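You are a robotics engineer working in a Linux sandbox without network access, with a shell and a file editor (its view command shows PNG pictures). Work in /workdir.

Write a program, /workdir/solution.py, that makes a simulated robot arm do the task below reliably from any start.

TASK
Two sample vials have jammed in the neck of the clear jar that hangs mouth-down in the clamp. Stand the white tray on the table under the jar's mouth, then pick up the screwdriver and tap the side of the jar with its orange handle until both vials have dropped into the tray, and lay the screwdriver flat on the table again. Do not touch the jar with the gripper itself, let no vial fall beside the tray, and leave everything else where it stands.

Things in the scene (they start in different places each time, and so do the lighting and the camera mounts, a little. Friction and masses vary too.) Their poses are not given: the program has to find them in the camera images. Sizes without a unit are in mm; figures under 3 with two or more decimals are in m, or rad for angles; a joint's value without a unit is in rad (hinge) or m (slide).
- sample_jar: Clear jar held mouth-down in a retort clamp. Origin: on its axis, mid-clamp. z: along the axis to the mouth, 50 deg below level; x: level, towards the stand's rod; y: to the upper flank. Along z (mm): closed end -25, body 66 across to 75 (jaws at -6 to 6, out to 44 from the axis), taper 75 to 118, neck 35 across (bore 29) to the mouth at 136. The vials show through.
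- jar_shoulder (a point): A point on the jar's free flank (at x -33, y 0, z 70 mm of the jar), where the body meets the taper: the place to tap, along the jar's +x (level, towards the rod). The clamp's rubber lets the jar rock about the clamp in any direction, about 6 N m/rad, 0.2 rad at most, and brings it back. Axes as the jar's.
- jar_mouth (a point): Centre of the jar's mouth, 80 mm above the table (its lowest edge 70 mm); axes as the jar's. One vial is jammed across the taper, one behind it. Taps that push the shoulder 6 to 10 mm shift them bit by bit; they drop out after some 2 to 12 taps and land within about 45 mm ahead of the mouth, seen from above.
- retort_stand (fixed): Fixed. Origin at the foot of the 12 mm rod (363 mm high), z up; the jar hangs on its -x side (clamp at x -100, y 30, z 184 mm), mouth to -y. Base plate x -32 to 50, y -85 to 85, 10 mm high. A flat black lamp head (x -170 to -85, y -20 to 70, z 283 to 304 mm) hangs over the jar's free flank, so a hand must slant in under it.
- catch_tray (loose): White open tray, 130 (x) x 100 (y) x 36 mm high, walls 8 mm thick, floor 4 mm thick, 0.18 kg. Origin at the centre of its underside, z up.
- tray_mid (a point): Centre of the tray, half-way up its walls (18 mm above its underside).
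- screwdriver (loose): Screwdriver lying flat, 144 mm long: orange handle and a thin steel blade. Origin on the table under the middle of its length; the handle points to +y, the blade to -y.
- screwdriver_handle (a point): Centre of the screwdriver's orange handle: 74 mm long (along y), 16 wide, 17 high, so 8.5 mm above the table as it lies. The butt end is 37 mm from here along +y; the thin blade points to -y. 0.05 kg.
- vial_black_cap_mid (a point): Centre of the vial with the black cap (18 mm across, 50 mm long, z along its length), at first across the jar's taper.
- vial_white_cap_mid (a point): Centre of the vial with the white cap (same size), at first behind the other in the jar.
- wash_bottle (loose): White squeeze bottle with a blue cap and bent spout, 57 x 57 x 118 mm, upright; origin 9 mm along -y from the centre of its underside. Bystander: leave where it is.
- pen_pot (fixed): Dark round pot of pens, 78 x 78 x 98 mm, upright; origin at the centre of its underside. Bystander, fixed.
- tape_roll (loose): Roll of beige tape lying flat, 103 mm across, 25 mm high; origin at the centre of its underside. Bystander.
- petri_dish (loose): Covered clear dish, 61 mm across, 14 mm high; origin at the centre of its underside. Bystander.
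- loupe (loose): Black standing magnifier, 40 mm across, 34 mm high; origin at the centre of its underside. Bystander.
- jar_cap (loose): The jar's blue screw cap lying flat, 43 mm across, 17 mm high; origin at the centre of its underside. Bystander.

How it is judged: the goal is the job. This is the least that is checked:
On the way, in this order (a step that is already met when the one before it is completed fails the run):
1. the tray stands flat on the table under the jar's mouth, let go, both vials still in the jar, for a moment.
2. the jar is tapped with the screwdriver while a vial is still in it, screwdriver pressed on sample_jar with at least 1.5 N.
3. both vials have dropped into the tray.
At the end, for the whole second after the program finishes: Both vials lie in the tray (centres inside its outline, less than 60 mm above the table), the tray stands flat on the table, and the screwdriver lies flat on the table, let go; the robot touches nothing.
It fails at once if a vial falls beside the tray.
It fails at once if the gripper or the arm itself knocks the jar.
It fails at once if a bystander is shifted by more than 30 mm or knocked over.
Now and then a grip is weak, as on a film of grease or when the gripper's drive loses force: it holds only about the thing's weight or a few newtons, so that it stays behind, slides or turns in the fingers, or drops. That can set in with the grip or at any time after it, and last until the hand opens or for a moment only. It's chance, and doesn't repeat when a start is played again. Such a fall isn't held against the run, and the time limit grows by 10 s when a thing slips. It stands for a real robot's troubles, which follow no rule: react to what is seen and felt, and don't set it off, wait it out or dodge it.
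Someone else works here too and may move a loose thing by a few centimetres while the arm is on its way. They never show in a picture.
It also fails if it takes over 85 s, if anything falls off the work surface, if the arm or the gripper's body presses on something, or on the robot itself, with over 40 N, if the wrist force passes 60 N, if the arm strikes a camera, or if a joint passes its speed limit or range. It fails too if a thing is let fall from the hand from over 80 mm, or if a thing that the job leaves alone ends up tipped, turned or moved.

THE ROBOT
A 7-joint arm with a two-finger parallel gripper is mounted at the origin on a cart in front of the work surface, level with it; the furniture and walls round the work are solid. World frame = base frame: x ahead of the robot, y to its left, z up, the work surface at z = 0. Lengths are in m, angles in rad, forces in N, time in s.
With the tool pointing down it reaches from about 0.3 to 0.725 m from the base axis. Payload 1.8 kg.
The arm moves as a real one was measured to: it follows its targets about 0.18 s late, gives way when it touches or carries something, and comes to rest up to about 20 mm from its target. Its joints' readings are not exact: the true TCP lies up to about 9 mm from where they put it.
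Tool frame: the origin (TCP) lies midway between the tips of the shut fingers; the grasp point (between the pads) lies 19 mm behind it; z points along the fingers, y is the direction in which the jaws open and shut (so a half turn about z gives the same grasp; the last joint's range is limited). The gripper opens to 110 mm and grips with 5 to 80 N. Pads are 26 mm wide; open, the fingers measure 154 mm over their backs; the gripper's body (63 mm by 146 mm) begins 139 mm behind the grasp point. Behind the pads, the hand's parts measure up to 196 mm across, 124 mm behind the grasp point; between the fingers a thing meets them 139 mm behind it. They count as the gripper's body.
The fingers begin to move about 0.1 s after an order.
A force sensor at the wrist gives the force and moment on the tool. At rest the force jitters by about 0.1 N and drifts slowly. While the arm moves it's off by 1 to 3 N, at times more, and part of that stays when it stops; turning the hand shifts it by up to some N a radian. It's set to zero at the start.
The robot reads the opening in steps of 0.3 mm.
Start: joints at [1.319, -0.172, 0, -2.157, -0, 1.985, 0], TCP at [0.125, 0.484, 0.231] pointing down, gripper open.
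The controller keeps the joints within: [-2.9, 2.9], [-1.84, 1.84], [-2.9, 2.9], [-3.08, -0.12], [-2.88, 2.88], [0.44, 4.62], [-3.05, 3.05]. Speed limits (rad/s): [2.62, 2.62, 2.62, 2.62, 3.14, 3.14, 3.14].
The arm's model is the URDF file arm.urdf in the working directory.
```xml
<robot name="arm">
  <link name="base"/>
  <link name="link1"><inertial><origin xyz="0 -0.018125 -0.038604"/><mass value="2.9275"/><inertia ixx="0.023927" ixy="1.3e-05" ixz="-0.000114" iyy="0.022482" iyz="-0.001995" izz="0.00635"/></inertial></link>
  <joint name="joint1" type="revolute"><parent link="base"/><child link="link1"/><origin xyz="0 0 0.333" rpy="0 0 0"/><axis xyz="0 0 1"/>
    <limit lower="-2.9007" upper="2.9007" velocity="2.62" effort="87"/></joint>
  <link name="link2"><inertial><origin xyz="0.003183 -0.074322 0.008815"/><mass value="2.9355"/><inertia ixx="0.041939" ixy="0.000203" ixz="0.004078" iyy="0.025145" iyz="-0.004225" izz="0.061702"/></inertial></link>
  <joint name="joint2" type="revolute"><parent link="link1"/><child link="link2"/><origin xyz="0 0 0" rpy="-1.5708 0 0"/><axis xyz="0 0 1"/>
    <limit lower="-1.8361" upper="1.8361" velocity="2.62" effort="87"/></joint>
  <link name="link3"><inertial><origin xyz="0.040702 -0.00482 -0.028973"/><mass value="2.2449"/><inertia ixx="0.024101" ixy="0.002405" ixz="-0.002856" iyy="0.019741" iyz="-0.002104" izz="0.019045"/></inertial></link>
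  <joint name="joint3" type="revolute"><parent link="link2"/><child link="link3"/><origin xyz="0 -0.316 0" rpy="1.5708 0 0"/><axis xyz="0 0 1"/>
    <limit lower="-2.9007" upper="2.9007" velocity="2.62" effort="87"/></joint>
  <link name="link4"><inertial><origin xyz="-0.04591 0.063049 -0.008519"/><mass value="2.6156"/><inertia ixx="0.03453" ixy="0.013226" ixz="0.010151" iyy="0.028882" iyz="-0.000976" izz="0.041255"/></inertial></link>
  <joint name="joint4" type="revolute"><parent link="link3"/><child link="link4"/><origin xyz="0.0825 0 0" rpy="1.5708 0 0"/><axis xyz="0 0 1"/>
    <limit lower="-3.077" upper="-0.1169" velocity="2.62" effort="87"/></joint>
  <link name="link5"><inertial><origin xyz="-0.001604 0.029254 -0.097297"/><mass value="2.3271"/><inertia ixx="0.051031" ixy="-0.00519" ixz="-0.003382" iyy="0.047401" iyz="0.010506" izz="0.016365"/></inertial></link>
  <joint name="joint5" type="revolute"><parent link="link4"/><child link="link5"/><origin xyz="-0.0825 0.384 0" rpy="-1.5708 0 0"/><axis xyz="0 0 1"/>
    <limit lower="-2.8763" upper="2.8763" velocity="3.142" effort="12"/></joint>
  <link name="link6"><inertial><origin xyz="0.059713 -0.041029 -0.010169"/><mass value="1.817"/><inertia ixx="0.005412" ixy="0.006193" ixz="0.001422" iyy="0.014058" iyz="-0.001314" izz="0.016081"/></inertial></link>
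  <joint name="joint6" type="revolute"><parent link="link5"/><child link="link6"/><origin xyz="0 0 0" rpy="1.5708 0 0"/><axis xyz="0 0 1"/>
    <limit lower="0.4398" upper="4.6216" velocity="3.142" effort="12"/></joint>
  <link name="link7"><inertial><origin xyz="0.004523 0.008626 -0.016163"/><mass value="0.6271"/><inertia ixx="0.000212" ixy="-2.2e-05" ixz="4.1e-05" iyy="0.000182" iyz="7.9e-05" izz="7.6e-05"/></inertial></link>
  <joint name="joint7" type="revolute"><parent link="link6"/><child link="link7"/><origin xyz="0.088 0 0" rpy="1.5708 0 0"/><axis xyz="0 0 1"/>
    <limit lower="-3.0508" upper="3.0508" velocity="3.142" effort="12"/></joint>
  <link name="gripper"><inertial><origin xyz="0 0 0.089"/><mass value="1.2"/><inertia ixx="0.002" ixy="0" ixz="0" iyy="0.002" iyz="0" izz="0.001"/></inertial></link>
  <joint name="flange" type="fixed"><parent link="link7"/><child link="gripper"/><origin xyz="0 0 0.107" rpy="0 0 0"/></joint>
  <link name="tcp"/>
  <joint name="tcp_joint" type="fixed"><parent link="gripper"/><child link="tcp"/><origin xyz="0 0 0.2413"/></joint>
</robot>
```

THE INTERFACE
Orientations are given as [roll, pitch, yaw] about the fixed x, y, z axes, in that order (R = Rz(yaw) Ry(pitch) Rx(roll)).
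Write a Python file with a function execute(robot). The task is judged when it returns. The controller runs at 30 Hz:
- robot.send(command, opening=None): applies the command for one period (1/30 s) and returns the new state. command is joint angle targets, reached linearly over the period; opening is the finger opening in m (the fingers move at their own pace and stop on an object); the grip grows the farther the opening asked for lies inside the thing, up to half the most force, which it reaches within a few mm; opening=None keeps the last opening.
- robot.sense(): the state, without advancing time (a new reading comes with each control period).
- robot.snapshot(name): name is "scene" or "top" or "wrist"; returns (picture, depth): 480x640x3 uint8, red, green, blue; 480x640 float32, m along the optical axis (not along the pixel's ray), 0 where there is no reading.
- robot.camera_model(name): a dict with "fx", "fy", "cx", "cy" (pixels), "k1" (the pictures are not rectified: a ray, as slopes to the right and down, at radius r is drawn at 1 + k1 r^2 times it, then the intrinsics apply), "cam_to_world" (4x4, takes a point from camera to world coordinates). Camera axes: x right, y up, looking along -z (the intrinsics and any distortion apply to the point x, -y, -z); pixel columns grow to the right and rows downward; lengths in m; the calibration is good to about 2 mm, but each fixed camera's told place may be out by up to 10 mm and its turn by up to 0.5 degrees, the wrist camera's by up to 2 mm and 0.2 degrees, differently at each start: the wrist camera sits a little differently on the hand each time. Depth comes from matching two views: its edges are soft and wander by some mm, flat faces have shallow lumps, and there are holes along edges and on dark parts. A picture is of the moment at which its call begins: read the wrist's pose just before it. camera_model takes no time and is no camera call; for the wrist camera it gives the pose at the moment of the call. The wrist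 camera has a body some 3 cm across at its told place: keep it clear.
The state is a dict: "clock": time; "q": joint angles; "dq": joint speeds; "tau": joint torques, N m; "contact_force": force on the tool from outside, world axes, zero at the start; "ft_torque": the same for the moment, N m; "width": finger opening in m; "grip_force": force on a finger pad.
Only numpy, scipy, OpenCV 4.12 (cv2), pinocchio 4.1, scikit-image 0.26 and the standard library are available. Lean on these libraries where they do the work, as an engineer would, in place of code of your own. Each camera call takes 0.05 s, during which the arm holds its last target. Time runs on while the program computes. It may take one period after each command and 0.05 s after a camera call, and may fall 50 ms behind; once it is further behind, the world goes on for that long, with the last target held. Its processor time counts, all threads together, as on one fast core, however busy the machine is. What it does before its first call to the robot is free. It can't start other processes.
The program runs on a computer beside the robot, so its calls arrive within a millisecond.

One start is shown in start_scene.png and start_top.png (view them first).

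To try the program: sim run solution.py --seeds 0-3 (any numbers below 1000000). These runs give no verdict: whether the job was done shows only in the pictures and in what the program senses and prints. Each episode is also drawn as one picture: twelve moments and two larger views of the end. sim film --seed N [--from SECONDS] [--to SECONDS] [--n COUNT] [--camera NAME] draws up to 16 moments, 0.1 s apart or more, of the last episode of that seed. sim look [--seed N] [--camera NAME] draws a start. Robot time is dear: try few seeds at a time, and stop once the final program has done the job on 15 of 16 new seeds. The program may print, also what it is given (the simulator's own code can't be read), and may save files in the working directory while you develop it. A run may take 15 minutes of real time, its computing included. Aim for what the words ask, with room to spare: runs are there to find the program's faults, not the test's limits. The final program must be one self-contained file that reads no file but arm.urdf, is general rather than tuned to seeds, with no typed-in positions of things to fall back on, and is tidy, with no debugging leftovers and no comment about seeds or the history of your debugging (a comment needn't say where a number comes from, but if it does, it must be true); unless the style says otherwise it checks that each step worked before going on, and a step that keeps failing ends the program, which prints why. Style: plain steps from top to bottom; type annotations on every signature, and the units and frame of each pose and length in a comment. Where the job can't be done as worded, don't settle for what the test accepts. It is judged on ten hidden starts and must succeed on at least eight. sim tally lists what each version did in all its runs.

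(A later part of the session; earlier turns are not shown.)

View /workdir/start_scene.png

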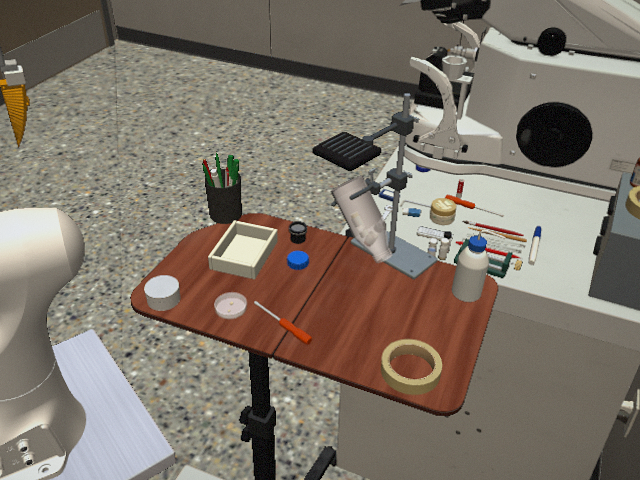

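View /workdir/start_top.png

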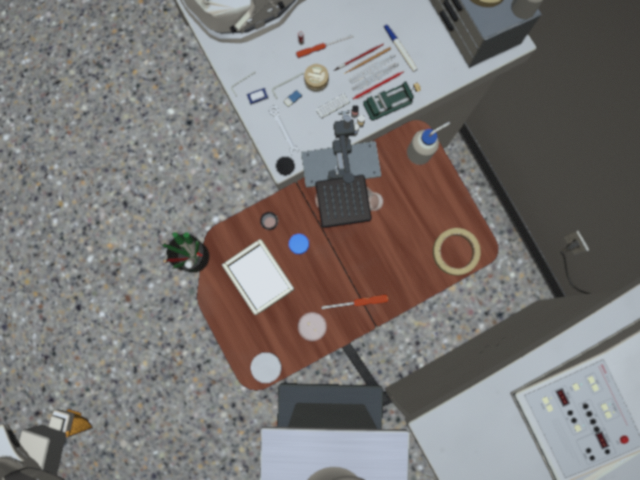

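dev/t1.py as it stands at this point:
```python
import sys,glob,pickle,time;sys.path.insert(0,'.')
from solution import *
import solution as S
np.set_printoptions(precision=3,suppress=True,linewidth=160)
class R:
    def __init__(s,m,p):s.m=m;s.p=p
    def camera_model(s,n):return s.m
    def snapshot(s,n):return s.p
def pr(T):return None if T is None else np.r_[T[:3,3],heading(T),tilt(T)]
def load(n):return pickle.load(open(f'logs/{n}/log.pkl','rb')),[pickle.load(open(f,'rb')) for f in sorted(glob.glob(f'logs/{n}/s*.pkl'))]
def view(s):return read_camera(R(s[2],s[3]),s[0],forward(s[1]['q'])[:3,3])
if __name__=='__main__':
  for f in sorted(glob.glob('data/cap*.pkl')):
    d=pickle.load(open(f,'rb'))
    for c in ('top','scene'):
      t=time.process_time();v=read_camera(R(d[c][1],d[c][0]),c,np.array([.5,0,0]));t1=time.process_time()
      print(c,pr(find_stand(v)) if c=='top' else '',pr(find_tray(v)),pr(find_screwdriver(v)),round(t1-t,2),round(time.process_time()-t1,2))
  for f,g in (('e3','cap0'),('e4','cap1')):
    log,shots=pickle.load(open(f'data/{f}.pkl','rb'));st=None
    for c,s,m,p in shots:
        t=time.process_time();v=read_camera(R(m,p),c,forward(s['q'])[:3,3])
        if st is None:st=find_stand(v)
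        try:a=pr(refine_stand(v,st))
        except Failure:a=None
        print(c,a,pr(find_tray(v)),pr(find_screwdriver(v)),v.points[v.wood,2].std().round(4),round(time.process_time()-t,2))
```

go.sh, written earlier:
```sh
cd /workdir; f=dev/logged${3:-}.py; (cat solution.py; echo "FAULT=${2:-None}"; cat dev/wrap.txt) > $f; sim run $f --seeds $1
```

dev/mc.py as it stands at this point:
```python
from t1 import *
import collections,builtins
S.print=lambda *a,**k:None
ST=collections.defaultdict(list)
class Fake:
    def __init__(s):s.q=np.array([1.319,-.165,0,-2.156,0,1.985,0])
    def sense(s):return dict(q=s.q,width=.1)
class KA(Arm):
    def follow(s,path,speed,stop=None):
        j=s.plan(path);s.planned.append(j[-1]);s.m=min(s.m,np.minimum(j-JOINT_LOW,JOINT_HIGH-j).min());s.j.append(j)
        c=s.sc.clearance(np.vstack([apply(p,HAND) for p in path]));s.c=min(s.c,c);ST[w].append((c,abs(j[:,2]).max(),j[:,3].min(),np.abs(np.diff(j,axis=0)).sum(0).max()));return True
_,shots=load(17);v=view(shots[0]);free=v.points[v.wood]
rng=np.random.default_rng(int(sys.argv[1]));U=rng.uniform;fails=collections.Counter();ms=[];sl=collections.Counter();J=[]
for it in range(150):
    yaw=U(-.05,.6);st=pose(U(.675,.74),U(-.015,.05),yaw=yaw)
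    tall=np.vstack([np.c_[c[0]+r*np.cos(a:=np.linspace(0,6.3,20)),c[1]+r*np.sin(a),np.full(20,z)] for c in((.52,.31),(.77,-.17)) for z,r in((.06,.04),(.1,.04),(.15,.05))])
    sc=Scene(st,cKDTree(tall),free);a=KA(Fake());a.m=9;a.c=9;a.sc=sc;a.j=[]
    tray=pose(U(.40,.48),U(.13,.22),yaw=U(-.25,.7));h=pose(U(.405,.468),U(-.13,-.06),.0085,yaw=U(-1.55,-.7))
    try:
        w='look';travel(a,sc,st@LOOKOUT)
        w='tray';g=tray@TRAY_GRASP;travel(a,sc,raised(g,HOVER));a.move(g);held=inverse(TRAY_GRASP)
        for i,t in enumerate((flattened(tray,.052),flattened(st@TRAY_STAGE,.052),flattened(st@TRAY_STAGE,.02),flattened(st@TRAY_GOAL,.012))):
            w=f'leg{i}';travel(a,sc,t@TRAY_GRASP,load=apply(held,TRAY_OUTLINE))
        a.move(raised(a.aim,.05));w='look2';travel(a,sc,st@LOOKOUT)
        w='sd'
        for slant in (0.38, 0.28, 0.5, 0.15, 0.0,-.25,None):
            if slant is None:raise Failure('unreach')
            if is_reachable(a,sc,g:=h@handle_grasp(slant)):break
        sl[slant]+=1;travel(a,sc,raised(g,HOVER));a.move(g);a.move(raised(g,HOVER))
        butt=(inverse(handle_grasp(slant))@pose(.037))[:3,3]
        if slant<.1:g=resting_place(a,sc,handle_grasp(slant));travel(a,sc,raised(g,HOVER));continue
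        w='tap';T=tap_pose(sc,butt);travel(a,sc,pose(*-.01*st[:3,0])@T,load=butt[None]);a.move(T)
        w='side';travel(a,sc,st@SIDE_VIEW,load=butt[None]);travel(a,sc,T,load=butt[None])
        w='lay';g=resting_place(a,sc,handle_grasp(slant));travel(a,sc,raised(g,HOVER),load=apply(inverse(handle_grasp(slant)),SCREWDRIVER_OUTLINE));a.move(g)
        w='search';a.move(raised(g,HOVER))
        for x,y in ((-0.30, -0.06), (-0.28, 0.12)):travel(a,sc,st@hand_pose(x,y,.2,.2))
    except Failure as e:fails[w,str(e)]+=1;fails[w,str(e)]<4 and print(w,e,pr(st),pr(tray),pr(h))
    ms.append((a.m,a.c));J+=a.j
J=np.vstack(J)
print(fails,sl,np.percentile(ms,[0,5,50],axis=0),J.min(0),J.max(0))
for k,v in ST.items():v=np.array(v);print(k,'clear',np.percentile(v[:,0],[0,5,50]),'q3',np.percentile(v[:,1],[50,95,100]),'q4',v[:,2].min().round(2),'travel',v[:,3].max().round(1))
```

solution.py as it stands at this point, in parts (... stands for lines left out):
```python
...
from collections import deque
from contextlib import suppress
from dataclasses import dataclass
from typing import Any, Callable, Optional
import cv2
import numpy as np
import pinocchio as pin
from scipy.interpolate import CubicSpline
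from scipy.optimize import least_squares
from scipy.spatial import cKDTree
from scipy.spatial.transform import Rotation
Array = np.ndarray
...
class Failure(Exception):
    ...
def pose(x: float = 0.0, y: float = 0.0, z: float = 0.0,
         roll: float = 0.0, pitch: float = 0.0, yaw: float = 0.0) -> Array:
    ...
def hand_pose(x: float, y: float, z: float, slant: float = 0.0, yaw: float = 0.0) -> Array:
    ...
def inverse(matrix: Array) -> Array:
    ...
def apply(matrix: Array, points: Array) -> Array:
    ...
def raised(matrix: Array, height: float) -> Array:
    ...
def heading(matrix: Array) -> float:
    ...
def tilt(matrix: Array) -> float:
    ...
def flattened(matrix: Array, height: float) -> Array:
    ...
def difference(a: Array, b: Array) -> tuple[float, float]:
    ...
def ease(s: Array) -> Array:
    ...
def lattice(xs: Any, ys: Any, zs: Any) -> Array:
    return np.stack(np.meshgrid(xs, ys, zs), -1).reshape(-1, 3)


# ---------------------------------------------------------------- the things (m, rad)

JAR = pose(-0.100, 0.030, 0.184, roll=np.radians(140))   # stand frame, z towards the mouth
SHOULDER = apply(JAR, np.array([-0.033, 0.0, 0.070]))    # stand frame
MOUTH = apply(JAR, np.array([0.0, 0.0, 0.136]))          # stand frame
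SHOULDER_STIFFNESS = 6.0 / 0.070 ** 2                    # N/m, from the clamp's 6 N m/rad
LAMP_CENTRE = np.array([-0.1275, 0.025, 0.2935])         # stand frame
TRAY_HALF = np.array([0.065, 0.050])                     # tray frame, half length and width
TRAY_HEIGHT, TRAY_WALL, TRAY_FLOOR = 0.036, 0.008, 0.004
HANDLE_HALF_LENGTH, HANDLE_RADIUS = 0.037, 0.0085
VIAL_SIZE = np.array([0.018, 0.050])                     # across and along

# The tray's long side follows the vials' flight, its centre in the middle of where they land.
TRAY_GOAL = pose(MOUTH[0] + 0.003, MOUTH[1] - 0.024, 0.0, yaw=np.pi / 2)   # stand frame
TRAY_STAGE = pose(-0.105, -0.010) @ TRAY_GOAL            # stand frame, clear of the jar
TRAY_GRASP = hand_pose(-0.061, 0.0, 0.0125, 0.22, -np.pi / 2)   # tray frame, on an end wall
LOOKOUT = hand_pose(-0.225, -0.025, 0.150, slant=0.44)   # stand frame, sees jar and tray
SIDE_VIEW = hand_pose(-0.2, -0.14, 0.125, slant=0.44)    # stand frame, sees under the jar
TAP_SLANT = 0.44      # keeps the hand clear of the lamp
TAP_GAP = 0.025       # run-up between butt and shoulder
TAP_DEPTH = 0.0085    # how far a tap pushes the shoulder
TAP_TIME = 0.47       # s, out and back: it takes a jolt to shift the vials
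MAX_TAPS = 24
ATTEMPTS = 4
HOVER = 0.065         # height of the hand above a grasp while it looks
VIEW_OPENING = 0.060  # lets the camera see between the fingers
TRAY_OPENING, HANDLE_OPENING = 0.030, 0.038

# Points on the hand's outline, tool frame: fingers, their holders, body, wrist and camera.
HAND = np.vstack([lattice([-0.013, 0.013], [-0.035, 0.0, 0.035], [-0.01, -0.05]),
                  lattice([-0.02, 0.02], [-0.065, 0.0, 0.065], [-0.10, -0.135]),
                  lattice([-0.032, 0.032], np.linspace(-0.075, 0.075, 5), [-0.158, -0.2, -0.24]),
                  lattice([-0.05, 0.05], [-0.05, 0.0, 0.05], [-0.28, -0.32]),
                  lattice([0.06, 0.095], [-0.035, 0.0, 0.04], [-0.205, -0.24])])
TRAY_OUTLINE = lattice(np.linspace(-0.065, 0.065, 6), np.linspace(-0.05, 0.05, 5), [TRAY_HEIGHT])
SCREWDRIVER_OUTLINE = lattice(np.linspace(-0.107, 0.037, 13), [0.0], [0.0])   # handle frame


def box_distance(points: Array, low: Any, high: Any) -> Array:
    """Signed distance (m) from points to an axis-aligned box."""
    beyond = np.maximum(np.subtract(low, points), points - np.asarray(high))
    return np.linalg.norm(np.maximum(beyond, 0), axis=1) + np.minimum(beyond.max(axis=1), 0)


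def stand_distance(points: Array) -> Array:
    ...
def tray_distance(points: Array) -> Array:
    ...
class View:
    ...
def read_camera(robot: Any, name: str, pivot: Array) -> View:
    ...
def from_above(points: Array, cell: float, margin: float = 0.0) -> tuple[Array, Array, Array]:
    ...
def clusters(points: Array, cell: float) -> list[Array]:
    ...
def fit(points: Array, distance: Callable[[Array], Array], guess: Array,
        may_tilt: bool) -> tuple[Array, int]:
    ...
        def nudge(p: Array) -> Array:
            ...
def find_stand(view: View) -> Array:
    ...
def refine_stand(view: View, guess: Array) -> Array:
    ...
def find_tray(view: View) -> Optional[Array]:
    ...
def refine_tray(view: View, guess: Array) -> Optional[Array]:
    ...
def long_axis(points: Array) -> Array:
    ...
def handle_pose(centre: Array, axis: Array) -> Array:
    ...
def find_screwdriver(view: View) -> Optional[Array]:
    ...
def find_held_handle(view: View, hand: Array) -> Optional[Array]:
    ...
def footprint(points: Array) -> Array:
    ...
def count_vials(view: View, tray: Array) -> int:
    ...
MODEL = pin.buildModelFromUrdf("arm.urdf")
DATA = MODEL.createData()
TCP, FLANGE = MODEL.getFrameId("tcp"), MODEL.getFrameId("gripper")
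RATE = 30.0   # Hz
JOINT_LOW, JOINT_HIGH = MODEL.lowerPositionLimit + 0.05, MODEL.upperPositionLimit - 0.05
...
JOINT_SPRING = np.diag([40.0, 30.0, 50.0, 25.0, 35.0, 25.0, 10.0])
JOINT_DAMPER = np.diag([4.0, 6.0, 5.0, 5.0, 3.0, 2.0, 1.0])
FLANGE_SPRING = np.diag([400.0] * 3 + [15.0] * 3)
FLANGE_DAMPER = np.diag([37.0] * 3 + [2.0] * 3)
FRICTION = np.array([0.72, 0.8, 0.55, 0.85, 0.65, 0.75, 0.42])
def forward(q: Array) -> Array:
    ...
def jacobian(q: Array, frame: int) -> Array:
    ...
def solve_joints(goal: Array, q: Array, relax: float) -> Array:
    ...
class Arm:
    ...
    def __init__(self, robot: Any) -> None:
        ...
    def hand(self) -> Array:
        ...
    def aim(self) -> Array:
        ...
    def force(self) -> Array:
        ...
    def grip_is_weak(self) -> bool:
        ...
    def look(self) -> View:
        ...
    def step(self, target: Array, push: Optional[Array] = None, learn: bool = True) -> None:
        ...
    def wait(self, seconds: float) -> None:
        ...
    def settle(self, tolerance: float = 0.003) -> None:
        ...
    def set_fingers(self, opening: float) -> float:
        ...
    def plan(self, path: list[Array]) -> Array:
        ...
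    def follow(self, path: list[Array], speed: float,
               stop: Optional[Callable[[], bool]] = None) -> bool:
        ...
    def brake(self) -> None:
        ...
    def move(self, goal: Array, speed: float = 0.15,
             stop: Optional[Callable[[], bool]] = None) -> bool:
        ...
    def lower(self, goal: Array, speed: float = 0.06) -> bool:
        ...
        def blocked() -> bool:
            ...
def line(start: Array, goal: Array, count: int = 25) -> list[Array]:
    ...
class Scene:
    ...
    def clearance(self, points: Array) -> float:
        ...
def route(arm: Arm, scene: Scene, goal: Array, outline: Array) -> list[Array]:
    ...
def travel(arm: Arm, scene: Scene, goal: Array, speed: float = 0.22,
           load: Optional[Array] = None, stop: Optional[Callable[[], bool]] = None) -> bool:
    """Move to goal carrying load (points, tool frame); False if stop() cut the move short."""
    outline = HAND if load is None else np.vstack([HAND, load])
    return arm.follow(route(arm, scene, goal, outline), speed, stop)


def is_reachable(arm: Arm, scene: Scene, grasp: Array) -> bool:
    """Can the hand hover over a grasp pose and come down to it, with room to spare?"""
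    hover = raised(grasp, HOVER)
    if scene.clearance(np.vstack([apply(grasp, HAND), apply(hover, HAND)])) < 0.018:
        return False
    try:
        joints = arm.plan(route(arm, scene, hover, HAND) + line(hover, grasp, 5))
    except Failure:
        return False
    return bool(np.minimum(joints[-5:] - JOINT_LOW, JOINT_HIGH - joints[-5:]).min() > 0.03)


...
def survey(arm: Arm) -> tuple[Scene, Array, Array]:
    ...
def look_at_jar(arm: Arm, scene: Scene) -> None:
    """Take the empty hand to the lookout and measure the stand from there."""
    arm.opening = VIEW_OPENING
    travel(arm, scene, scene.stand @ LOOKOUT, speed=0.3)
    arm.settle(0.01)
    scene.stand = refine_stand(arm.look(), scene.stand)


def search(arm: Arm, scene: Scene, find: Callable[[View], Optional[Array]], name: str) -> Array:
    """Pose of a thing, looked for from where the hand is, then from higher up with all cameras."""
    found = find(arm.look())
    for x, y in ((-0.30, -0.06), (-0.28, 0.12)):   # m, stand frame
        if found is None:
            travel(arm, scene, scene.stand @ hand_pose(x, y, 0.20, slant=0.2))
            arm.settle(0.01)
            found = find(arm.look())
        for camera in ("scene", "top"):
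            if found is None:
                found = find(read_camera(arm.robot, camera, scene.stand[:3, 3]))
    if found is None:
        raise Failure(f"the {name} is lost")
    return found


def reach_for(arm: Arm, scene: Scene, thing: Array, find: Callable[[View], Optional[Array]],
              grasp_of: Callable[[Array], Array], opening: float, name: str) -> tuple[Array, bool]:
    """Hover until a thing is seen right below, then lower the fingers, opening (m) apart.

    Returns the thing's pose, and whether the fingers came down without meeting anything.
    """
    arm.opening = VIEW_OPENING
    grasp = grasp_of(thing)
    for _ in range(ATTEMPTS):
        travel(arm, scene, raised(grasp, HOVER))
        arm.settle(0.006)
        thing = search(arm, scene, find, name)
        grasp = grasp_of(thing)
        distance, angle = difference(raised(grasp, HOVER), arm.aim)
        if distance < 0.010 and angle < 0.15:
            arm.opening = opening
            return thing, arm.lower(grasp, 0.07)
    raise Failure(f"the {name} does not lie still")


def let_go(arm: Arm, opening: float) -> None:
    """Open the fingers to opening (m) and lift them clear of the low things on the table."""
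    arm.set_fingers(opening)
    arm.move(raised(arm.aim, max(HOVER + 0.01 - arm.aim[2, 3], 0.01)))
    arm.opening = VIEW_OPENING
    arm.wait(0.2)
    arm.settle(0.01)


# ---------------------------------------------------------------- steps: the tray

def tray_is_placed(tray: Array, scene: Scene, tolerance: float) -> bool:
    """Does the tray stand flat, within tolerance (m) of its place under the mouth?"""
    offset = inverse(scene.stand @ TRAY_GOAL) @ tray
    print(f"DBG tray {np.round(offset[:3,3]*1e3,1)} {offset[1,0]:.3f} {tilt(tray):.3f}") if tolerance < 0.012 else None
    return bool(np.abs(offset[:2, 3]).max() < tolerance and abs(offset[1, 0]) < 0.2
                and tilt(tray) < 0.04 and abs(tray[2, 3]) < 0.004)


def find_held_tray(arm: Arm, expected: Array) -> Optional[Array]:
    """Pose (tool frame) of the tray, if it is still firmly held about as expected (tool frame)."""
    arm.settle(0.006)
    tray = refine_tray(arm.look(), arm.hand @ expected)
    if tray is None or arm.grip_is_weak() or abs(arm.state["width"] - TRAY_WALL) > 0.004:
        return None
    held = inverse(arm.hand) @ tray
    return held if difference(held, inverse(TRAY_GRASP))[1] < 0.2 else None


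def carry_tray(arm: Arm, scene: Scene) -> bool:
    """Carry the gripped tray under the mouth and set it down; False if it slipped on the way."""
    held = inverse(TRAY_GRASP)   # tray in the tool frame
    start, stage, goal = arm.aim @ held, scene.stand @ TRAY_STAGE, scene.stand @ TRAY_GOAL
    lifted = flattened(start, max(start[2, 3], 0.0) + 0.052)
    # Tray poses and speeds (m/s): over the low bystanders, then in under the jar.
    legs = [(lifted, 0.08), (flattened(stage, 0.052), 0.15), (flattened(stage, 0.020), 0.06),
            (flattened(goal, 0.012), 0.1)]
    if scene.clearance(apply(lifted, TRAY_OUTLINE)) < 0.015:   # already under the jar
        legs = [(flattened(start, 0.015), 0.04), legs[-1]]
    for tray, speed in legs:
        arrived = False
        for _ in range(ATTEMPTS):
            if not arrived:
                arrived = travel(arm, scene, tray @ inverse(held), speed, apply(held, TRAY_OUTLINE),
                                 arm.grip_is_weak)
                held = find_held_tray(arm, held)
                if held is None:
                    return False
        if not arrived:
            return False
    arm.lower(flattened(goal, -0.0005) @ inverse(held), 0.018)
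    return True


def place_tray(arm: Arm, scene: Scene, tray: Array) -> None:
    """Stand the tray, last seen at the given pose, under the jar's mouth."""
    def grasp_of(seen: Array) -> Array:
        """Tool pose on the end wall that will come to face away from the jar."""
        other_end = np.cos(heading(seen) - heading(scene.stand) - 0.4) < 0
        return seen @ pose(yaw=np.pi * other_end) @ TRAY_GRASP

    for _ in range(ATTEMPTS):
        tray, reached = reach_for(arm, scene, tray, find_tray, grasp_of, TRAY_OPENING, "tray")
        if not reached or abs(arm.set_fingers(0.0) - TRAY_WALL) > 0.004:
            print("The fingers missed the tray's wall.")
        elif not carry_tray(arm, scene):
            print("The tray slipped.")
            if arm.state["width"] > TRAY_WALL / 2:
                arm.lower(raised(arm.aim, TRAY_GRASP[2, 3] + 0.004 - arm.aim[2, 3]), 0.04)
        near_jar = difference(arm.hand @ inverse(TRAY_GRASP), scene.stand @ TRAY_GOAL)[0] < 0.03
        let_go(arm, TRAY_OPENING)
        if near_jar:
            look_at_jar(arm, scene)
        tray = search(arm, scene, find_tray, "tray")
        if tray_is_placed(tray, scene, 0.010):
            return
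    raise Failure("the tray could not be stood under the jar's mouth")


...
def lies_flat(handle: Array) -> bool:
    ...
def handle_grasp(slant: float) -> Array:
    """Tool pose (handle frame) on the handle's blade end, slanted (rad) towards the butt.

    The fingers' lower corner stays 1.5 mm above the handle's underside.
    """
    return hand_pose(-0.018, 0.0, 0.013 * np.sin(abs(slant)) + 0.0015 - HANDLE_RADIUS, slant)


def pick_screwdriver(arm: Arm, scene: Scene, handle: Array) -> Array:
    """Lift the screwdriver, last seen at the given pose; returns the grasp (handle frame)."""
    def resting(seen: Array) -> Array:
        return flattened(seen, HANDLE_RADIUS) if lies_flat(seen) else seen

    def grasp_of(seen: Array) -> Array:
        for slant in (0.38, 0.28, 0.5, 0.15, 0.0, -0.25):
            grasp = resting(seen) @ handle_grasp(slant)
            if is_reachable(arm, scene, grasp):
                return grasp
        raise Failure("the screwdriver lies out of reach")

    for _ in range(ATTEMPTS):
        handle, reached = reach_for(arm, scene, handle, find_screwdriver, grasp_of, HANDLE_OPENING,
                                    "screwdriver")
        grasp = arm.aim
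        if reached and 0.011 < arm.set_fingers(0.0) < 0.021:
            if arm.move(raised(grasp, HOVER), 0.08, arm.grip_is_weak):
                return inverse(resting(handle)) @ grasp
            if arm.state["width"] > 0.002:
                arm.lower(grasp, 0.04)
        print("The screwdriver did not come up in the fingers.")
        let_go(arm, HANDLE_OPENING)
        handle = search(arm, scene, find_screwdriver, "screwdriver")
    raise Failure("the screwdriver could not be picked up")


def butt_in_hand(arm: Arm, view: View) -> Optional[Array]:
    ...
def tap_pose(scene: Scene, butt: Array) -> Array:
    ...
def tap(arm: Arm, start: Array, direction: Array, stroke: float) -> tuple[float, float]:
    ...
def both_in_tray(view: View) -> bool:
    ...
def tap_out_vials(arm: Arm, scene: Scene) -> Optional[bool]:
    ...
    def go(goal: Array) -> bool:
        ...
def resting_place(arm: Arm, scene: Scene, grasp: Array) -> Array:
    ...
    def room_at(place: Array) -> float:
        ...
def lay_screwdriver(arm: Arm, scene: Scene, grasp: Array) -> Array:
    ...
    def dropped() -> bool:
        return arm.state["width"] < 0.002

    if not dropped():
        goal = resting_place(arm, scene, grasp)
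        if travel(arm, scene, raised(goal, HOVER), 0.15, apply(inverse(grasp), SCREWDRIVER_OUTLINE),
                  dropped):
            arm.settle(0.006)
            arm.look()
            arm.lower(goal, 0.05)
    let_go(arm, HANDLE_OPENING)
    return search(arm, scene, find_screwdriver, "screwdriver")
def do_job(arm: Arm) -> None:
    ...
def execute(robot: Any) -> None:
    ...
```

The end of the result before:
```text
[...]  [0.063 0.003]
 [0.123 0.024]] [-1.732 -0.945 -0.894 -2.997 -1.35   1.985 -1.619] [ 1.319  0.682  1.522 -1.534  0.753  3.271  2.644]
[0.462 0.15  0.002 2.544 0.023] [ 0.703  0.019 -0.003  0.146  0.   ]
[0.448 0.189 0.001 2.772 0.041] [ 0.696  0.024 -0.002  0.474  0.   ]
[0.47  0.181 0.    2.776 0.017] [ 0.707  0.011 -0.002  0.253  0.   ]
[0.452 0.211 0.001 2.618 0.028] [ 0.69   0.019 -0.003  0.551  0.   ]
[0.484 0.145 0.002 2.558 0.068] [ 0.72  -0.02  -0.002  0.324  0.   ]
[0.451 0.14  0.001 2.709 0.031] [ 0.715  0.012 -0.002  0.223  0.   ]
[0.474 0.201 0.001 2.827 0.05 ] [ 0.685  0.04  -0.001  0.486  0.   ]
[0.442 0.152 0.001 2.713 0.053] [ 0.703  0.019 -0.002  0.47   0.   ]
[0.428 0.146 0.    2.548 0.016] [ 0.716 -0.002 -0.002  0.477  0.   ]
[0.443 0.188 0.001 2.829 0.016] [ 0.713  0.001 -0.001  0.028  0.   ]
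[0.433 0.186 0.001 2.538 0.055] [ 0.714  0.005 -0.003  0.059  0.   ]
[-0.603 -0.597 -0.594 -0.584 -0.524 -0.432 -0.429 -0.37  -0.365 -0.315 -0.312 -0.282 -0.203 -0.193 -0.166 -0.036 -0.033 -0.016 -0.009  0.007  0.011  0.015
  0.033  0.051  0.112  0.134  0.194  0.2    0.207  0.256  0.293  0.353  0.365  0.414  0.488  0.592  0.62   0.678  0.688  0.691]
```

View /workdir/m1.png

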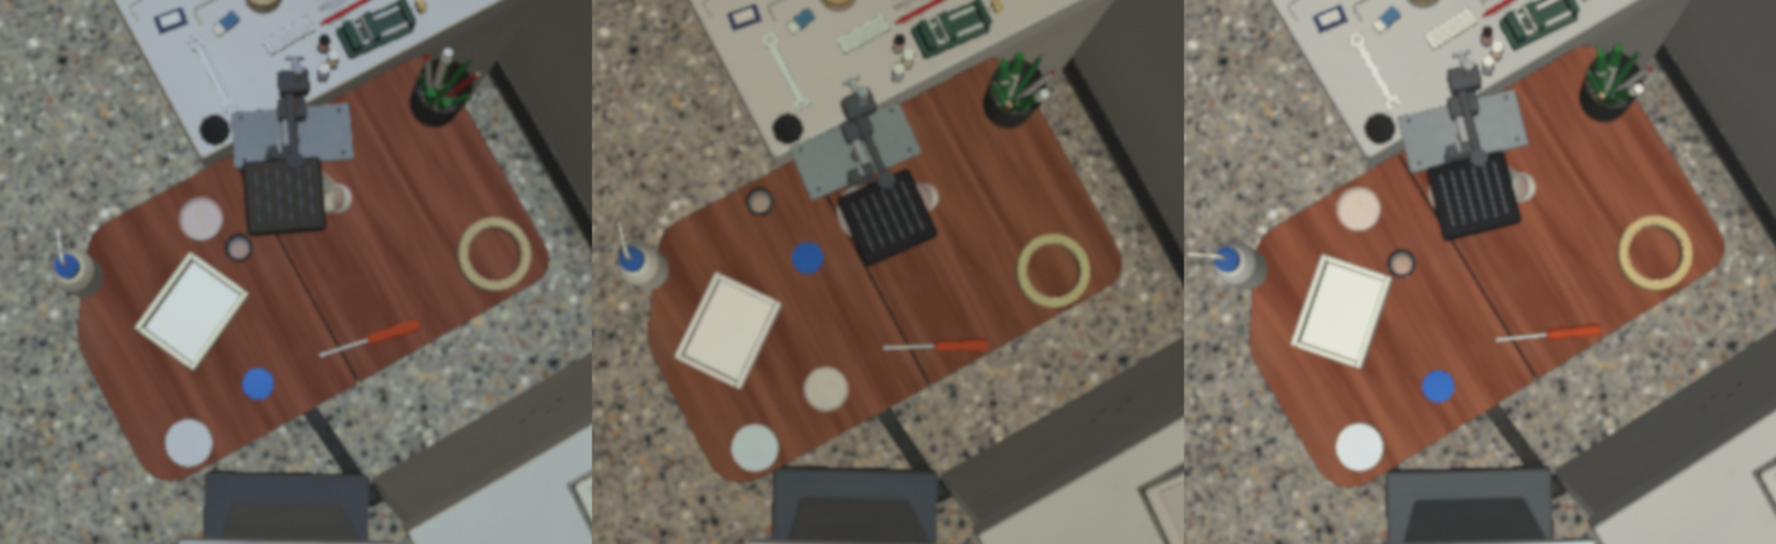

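```bash
cd /workdir; cat > dev/v7.py <<'E'
from t1 import *
class Fake:
    def sense(s):return dict(q=np.array([1.319,-.165,0,-2.156,0,1.985,0]),width=.1)
ims=[];gaps=[]
for f in glob.glob('data/top*.pkl')+glob.glob('data/cap*.pkl'):
    d=pickle.load(open(f,'rb'));a=Arm(Fake());a.robot=R(d['top'][1],d['top'][0]);sc,t,h=survey(a)
    v=read_camera(a.robot,'top',np.zeros(3))
    if np.cos(heading(t))<0:t=t@pose(yaw=np.pi)
    l=apply(inverse(flattened(t,0)),v.points[v.points[:,2]>.009]);g=[]
    for sg in (-1,1):
        k=l[(abs(l[:,1])<.018)&(sg*l[:,0]>.072)];g.append(np.sort(sg*k[:,0])[3]-.065 if len(k)>3 else .3)
    gaps.append(g)
    P=apply(sc.stand@TRAY_GOAL@TRAY_GRASP,HAND);dd,ii=sc.tall.query(P);j=dd.argmin()
    if dd[j]<.022:
        print(f,pr(sc.stand),dd[j],HAND[j],sc.tall.data[ii[j]],apply(inverse(sc.stand),sc.tall.data[ii[j]]));ims.append(d['top'][0][0][80:300,280:500,::-1])
print(np.sort(gaps,axis=0)[:12].T)
cv2.imwrite('m1.png',cv2.resize(np.hstack(ims[:3]),None,fx=2.6,fy=2.6))
E
python dev/v7.py
```

View /workdir/m1.png

```text
data/top3afc2a.pkl [ 0.716 -0.002 -0.002  0.477  0.   ] 0.005412857840463406 [ 0.013  0.035 -0.05 ] [ 0.719 -0.202  0.062] [-0.09  -0.179  0.064]
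data/cap15.pkl [ 0.713  0.018 -0.003  0.526  0.   ] 0.013071466639399901 [ 0.013  0.035 -0.05 ] [ 0.732 -0.183  0.065] [-0.085 -0.184  0.069]
[[0.008 0.008 0.008 0.024 0.029 0.035 0.037 0.041 0.041 0.042 0.044 0.05 ]
 [0.008 0.008 0.008 0.008 0.008 0.009 0.01  0.019 0.023 0.024 0.024 0.028]]
```

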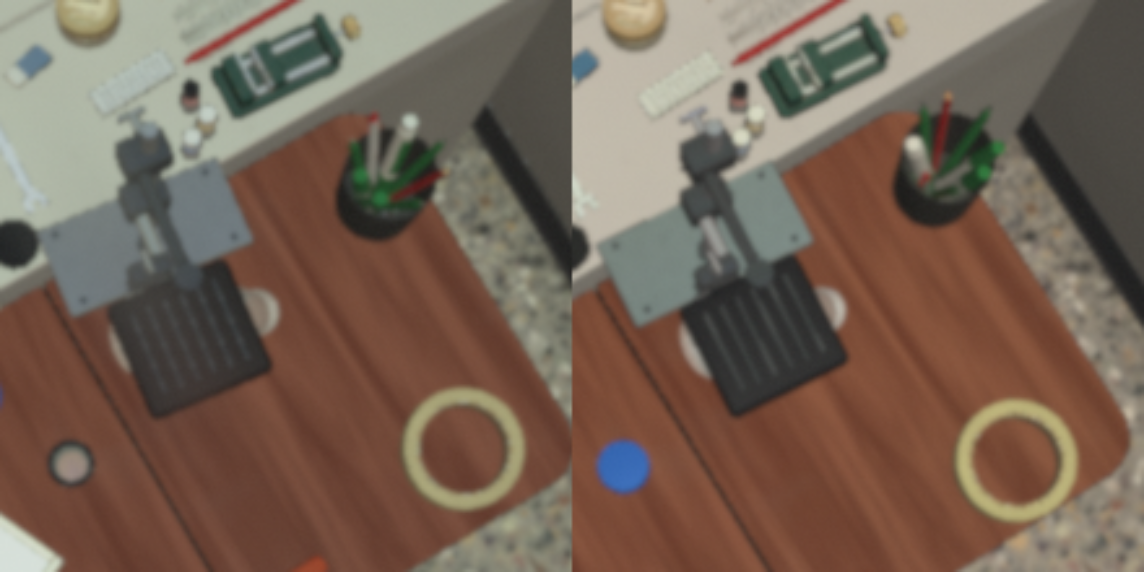

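```bash
cd /workdir; python - <<'E'
s=open('solution.py').read()
def rep(a,b):
    global s
    assert a in s,a
    s=s.replace(a,b)
a=s.index("# Points on the hand's outline");b=s.index('TRAY_OUTLINE =')
s=s[:a]+s[b:]
rep('''def box_distance(''','''def hand_outline(opening: float) -> Array:
    """Points (m, tool frame) round the fingers, their holders, the body, wrist and camera."""
    across = np.array([-1.0, 0.0, 1.0])
    return np.vstack([lattice([-0.013, 0.013], across * (opening / 2 + 0.014), [-0.01, -0.05]),
                      lattice([-0.02, 0.02], across * (opening / 2 + 0.043), [-0.11, -0.14]),
                      lattice([-0.032, 0.032], np.linspace(-0.075, 0.075, 5), [-0.158, -0.2, -0.24]),
                      lattice([-0.05, 0.05], across * 0.05, [-0.28, -0.32]),
                      lattice([0.06, 0.095], across * 0.04, [-0.205, -0.24])])


def box_distance(''')
rep("    outline = HAND if load is None else np.vstack([HAND, load])\n","    outline = hand_outline(max(arm.opening, arm.state[\"width\"]))\n    if load is not None:\n        outline = np.vstack([outline, load])\n")
rep("    hover = raised(grasp, HOVER)\n    if scene.clearance(np.vstack([apply(grasp, HAND), apply(hover, HAND)])) < 0.018:","    hover, outline = raised(grasp, HOVER), hand_outline(arm.opening)\n    if scene.clearance(np.vstack([apply(grasp, outline), apply(hover, outline)])) < 0.015:")
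rep("route(arm, scene, hover, HAND)","route(arm, scene, hover, outline)")
rep("TRAY_OPENING, HANDLE_OPENING = 0.030, 0.038","TRAY_OPENING, HANDLE_OPENING = 0.026, 0.038")
rep('''    arm.opening = VIEW_OPENING
    travel(arm, scene, scene.stand @ LOOKOUT''','''    arm.opening = TRAY_OPENING
    travel(arm, scene, scene.stand @ LOOKOUT''')
rep('''    arm.opening = VIEW_OPENING
    grasp = grasp_of(thing)''','''    grasp = grasp_of(thing)''')
rep('''    arm.opening = VIEW_OPENING
    arm.wait(0.2)
    arm.settle(0.01)
''','''    arm.settle(0.01)
''')
rep('''        handle, reached = reach_for(''','''        arm.opening = VIEW_OPENING
        handle, reached = reach_for(''')
rep('''        let_go(arm, HANDLE_OPENING)
        handle = search(arm, scene, find_screwdriver, "screwdriver")
''','''        handle = release_screwdriver(arm, scene)
''')
rep('''    let_go(arm, HANDLE_OPENING)
    return search(arm, scene, find_screwdriver, "screwdriver")
''','''    return release_screwdriver(arm, scene)
''')
rep('''def pick_screwdriver''','''def release_screwdriver(arm: Arm, scene: Scene) -> Array:
    """Open the hand and lift it; returns the pose the handle is then seen at."""
    let_go(arm, HANDLE_OPENING)
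    arm.set_fingers(VIEW_OPENING)
    return search(arm, scene, find_screwdriver, "screwdriver")


def pick_screwdriver''')
a=s.index('def find_held_tray');b=s.index('    for tray, speed in legs')
s=s[:a]+'''def find_held_tray(arm: Arm, expected: Array) -> Optional[Array]:
    """Pose (tool frame) of the tray, if it is still firmly held about as expected (tool frame)."""
    arm.settle(0.006)
    tray = refine_tray(arm.look(), arm.hand @ expected)
    if tray is None or arm.grip_is_weak() or abs(arm.state["width"] - TRAY_WALL) > 0.004:
        return None
    held = inverse(arm.hand) @ tray
    return held if difference(held, inverse(TRAY_GRASP))[1] < 0.2 else None


def carry_tray(arm: Arm, scene: Scene, held: Array) -> bool:
    """Carry the tray (held: its pose, tool frame) under the mouth and set it down.

    Returns False if it slipped on the way.
    """
    start, stage, goal = arm.aim @ held, scene.stand @ TRAY_STAGE, scene.stand @ TRAY_GOAL
    lifted = flattened(start, max(start[2, 3], 0.0) + 0.052)
    # Tray poses and speeds (m/s): over the low bystanders, then in under the jar.
    legs = [(lifted, 0.08), (flattened(stage, 0.052), 0.15), (flattened(stage, 0.020), 0.06),
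            (flattened(goal, 0.012), 0.1)]
    if scene.clearance(apply(lifted, TRAY_OUTLINE), with_bystanders=False) < 0.015:
        legs = [(flattened(start, 0.015), 0.04), legs[-1]]   # under the jar already: stay low
'''+s[b:]
rep('''    if scene.clearance(apply(lifted, TRAY_OUTLINE), with_bystanders=False) < 0.015:''','''    if stand_distance(apply(inverse(scene.stand) @ lifted, TRAY_OUTLINE)).min() < 0.015:''')
a=s.index('def place_tray');b=s.index('            print("The tray slipped.")')
s=s[:a]+'''def tray_grasp(arm: Arm, scene: Scene, tray: Array, aside: float) -> Callable[[Array], Array]:
    """Choose an end wall; returns the tool pose on it, aside (m) from its middle, for a tray pose."""
    grasp = pose(y=aside) @ TRAY_GRASP
    ends = sorted((tray, tray @ pose(yaw=np.pi)),
                  key=lambda end: -np.cos(heading(end) - heading(scene.stand) - 0.3))
    chosen = next((end for end in ends if is_reachable(arm, scene, end @ grasp)), ends[0])
    return lambda seen: seen @ pose(yaw=np.pi * (seen[:3, 0] @ chosen[:3, 0] < 0)) @ grasp


def place_tray(arm: Arm, scene: Scene, tray: Array) -> None:
    """Stand the tray, last seen at the given pose, under the jar's mouth."""
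    aside = 0.0   # m along the wall
    for _ in range(ATTEMPTS):
        arm.opening = TRAY_OPENING
        grasp_of = tray_grasp(arm, scene, tray, aside)
        tray, reached = reach_for(arm, scene, tray, find_tray, grasp_of, TRAY_OPENING, "tray")
        if not reached or abs(arm.set_fingers(0.0) - TRAY_WALL) > 0.004:
            print("The fingers missed the tray's wall.")
            aside = -0.02 if aside > 0 else 0.02
        elif not carry_tray(arm, scene, inverse(pose(y=aside) @ TRAY_GRASP)):
'''+s[b:]
rep("scene.stand @ TRAY_GOAL)[0] < 0.03","scene.stand @ TRAY_GOAL)[0] < 0.04")
open('solution.py','w').write(s)
for f in ('dev/mc.py','dev/mc2.py'):
    t=open(f).read()
    t=t.replace("apply(p,HAND)","apply(p,hand_outline(s.state['width']))").replace("w='look';","w='look';a.opening=.026;").replace("w='tray';g=tray@TRAY_GRASP;","w='tray';a.state['width']=.026;g=tray_grasp(a,sc,tray,0)(tray);tray=g@inverse(TRAY_GRASP);").replace("a.move(g);held=","a.move(g);a.opening=0;a.state['width']=.006;held=").replace("a.move(raised(a.aim,.05));","a.opening=a.state['width']=.026;a.move(raised(a.aim,.05));").replace("w='sd'","w='sd';a.opening=a.state['width']=.06").replace("        butt=(","        a.opening=0;a.state['width']=.014;butt=(")
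    t=t.replace("if slant is None:raise","if slant is None:\n                for z in (.38,.15,-.25):\n                    for up in (0,HOVER):\n                        H=hand_outline(.06);dd=stand_distance(apply(inverse(st)@raised(h@handle_grasp(z),up),H));print('   ',z,up,dd.min().round(3),H[dd.argmin()])\n                raise")
    open(f,'w').write(t)
E
export OMP_NUM_THREADS=1; (python dev/mc2.py 0 | head -n -5 >o0 & python dev/mc2.py 1 | head -n -18 >o1 & python dev/mc2.py 2 | head -n -18 > o2 ; wait); cat o0 o1 o2; rm o?
```

```text
Counter() Counter({0.38: 53, 0.28: 2}) [[0.052 0.003]
 [0.094 0.015]
 [0.119 0.024]] [-1.559 -0.926 -0.918 -2.975 -1.323  1.985 -1.55 ] [ 1.319  0.589  1.468 -1.702  0.762  3.162  2.854]
look clear [0.058 0.066 0.086] q3 [0.61  0.805 0.847] q4 -2.98 travel 1.3
tray clear [0.046 0.053 0.075] q3 [0.445 0.798 0.847] q4 -2.93 travel 3.9
leg0 clear [0.066 0.073 0.115] q3 [0.289 0.444 0.478] q4 -2.82 travel 0.2
leg1 clear [0.024 0.025 0.03 ] q3 [0.373 0.452 0.471] q4 -2.89 travel 4.0
leg2 clear [0.074 0.074 0.074] q3 [0.245 0.379 0.432] q4 -2.62 travel 0.1
leg3 clear [0.003 0.027 0.032] q3 [0.159 0.282 0.381] q4 -2.62 travel 0.3
look2 clear [0.005 0.024 0.034] q3 [0.128 0.189 0.215] q4 -2.92 travel 0.8
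sd clear [0.015 0.022 0.056] q3 [0.953 1.414 1.468] q4 -2.95 travel 2.9
tap clear [0.015 0.028 0.064] q3 [0.643 0.832 0.877] q4 -2.96 travel 2.8
side clear [0.058 0.061 0.061] q3 [0.649 0.859 0.918] q4 -2.92 travel 0.6
lay clear [0.014 0.016 0.025] q3 [0.571 0.841 1.188] q4 -2.93 travel 2.5
search clear [0.014 0.017 0.025] q3 [0.29  0.733 1.156] q4 -2.92 travel 2.3
Counter() Counter({0.38: 49, -0.25: 4, 0.15: 1, 0.28: 1}) [[0.035 0.003]
 [0.074 0.016]
    0.38 0 0.035 [ 0.05 -0.05 -0.28]
    0.38 0.065 0.014 [ 0.032 -0.075 -0.2  ]
    0.15 0 0.034 [ 0.05 -0.05 -0.28]
    0.15 0.065 0.012 [ 0.032 -0.075 -0.24 ]
    -0.25 0 0.035 [-0.05 -0.05 -0.28]
    -0.25 0.065 0.014 [-0.032 -0.075 -0.2  ]
sd unreach [ 0.685 -0.012 -0.002  0.354  0.   ] [0.421 0.153 0.    0.632 0.   ] [ 0.44  -0.083  0.009 -1.294  0.   ]
    0.38 0 0.037 [ 0.095 -0.04  -0.24 ]
    0.38 0.065 0.022 [ 0.032 -0.075 -0.2  ]
    0.15 0 0.021 [ 0.05 -0.05 -0.28]
    0.15 0.065 0.008 [ 0.032 -0.075 -0.24 ]
    -0.25 0 0.016 [-0.05 -0.05 -0.28]
    -0.25 0.065 0.008 [-0.032 -0.075 -0.24 ]
sd unreach [ 0.698  0.021 -0.001  0.336  0.   ] [0.437 0.196 0.    0.365 0.   ] [ 0.484 -0.071  0.009 -0.827  0.   ]
    0.38 0 0.037 [ 0.095 -0.04  -0.24 ]
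    0.38 0.065 0.022 [ 0.032 -0.075 -0.2  ]
    0.15 0 0.022 [ 0.05 -0.05 -0.28]
    0.15 0.065 0.009 [ 0.032 -0.075 -0.24 ]
    -0.25 0 0.021 [-0.05 -0.05 -0.28]
    -0.25 0.065 0.008 [-0.032 -0.075 -0.24 ]
sd unreach [ 0.693 -0.002 -0.002  0.516  0.   ] [ 0.457  0.168  0.    -0.203  0.   ] [ 0.473 -0.104  0.009 -0.974  0.   ]
Counter({('sd', 'unreach'): 3}) Counter({0.38: 50, 0.15: 2}) [[0.052 0.003]
 [0.074 0.014]
```

```bash
cd /workdir; python - <<'E'
s=open('solution.py').read()
def rep(a,b):
    global s
    assert a in s,a
    s=s.replace(a,b)
rep("HOVER = 0.065 ","HOVER = 0.052 ")
a=s.index('def let_go');b=s.index('# ---------------------------------------------------------------- steps: the tray')
s=s[:a]+'''def let_go(arm: Arm, scene: Scene, opening: float) -> None:
    """Open the fingers to opening (m) and lift them, as far as the lamp leaves room."""
    arm.set_fingers(opening)
    goal = arm.aim
    for rise in np.linspace(0.2, 1.0, 5) * HOVER:
        higher = raised(arm.aim, rise)
        if stand_distance(apply(inverse(scene.stand) @ higher, hand_outline(opening))).min() < 0.012:
            break
        goal = higher
    arm.move(goal)
    arm.settle(0.01)


'''+s[b:]
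s=s.replace("let_go(arm, TRAY","let_go(arm, scene, TRAY").replace("let_go(arm, HANDLE","let_go(arm, scene, HANDLE")
open('solution.py','w').write(s)
E
export OMP_NUM_THREADS=1; (python dev/mc2.py 1 | head -n -18 >o1 & python dev/mc2.py 2 | head -n -18 > o2 ; wait); grep -h Counter o1 o2; rm o?
sh dev/go.sh 11 "('carry_tray',58,8,0.03)"; sh dev/go.sh 14 "('carry_tray',75,8,0.03)"; sh dev/go.sh 15 "('carry_tray',135,8,0.03)"; sh dev/go.sh 16 "('tap_out_vials',40,8,0.03)"
```

```text
Counter() Counter({0.38: 49, -0.25: 4, 0.15: 1, 0.28: 1}) [[0.035 0.003]
Counter({('sd', 'unreach'): 2, ('sd', "a pose is out of the arm's reach"): 1}) Counter({0.38: 52, 0.15: 1}) [[0.052 0.003]
seed 11: ran (42.47 s, 0.45 s of it while the program computed)
  peaks (forces smoothed over 0.04 s; joint_speed as a share of its limit): {'wrist_N': 6.62, 'joint_speed': 0.63}
  printed:
    FAULT ('carry_tray', 58, 8, 0.03) 8.2667
    The tray slipped.
    DBG tray [124.4 135.8   6.4] -0.689 0.100
    DBG tray [-2.6  4.   0.1] -0.016 0.004
    DBG t=33.4 stroke 29.2 depth 6.6 f 6.8 butt [47.6  1.7 16.2] vials 0
    DBG t=34.6 stroke 30.6 depth 7.5 f 7.6 butt [47.8  1.7 16.1] vials 0
    DBG t=35.8 stroke 31.3 depth 7.9 f 7.9 butt [47.5  1.7 16.1] vials 2
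    DBG room 0.053 [-0.23 -0.06] -0.7
    Done: both vials are in the tray and the screwdriver lies on the table.
    log 19 clock 41.1667
seed 11 drawn, picture: /workdir/pics/film_77_11.png
1 run
seed 14: ran (50.06 s, 0.54 s of it while the program computed)
  peaks (forces smoothed over 0.04 s; joint_speed as a share of its limit): {'wrist_N': 7.48, 'joint_speed': 0.64}
  printed:
    FAULT ('carry_tray', 75, 8, 0.03) 12.0
    The tray slipped.
    DBG tray [ 3.332e+02  9.760e+01 -1.000e-01] -0.986 0.000
    DBG tray [-3.4  4.6 -0.1] -0.007 0.003
    DBG t=39.1 stroke 29.2 depth 6.7 f 7.4 butt [47.4  1.4 17.1] vials 0
    DBG t=40.3 stroke 30.5 depth 7.5 f 8.0 butt [49.   1.1 17.8] vials 0
    DBG t=41.5 stroke 31.2 depth 7.7 f 7.8 butt [47.6  1.1 17.1] (wait 2) vials 1
    DBG room 0.037 [-0.23 -0.02] -1.1
    Done: both vials are in the tray and the screwdriver lies on the table.
    log 20 clock 48.7583
seed 14 drawn, picture: /workdir/pics/film_78_14.png
1 run
seed 15: ran (39.11 s, 0.59 s of it while the program computed)
  peaks (forces smoothed over 0.04 s; joint_speed as a share of its limit): {'wrist_N': 11.47, 'joint_speed': 0.61}
  printed:
    FAULT ('carry_tray', 135, 8, 0.03) 10.3917
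    The tray slipped.
    DBG tray [ -9.7 110.1  10.2] -0.009 0.183
    DBG tray [-1.1  4.7  0.2] -0.004 0.004
    DBG t=29.0 stroke 29.2 depth 6.4 f 6.0 butt [46.5 -0.7 17.6] vials 0
    DBG t=30.2 stroke 30.7 depth 7.3 f 7.1 butt [46.3 -0.7 17.5] vials 0
    DBG t=31.4 stroke 31.5 depth 7.9 f 7.2 butt [46.5 -0.7 17.8] (wait 2) vials 1
    DBG room 0.053 [-0.23 -0.04] -1.1
    Done: both vials are in the tray and the screwdriver lies on the table.
    log 21 clock 37.8083
seed 15 drawn, picture: /workdir/pics/film_79_15.png
1 run
seed 16: ran (49.83 s, 0.86 s of it while the program computed)
  peaks (forces smoothed over 0.04 s; joint_speed as a share of its limit): {'wrist_N': 7.93, 'joint_speed': 0.65}; upsets: ['catch_tray was moved 20 mm at 1.4 s']
  printed:
    DBG tray [-3.9  3.6 -0.2] -0.013 0.005
    FAULT ('tap_out_vials', 40, 8, 0.03) 23.2583
    The screwdriver slipped.
    DBG tray [-1.2  2.2 -0.3] -0.011 0.003
    DBG t=32.6 stroke 29.2 depth 6.9 f 4.9 butt [47.3  0.8 16.7] vials 0
    DBG t=33.8 stroke 30.4 depth 7.8 f 6.5 butt [47.5  0.1 16.6] vials 0
    DBG t=35.0 stroke 30.9 depth 8.1 f 7.3 butt [47.5  0.4 16.6] vials 0
    DBG t=36.2 stroke 31.1 depth 8.4 f 7.6 butt [47.7  0.5 16.4] vials 0
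    DBG t=37.4 stroke 31.2 depth 8.4 f 7.9 butt [47.6  0.4 16.4] vials 0
    DBG t=38.6 stroke 31.2 depth 8.6 f 8.5 butt [47.7  0.2 16.6] (wait 1) (side) vials 1
    DBG t=42.6 stroke 31.2 depth 5.4 f 9.7 butt [42.7  1.2 17.7] vials 2
    DBG room 0.064 [-0.23 -0.06] -1.1
    Done: both vials are in the tray and the screwdriver lies on the table.
    log 22 clock 48.525
seed 16 drawn, picture: /workdir/pics/film_80_16.png
1 run
```

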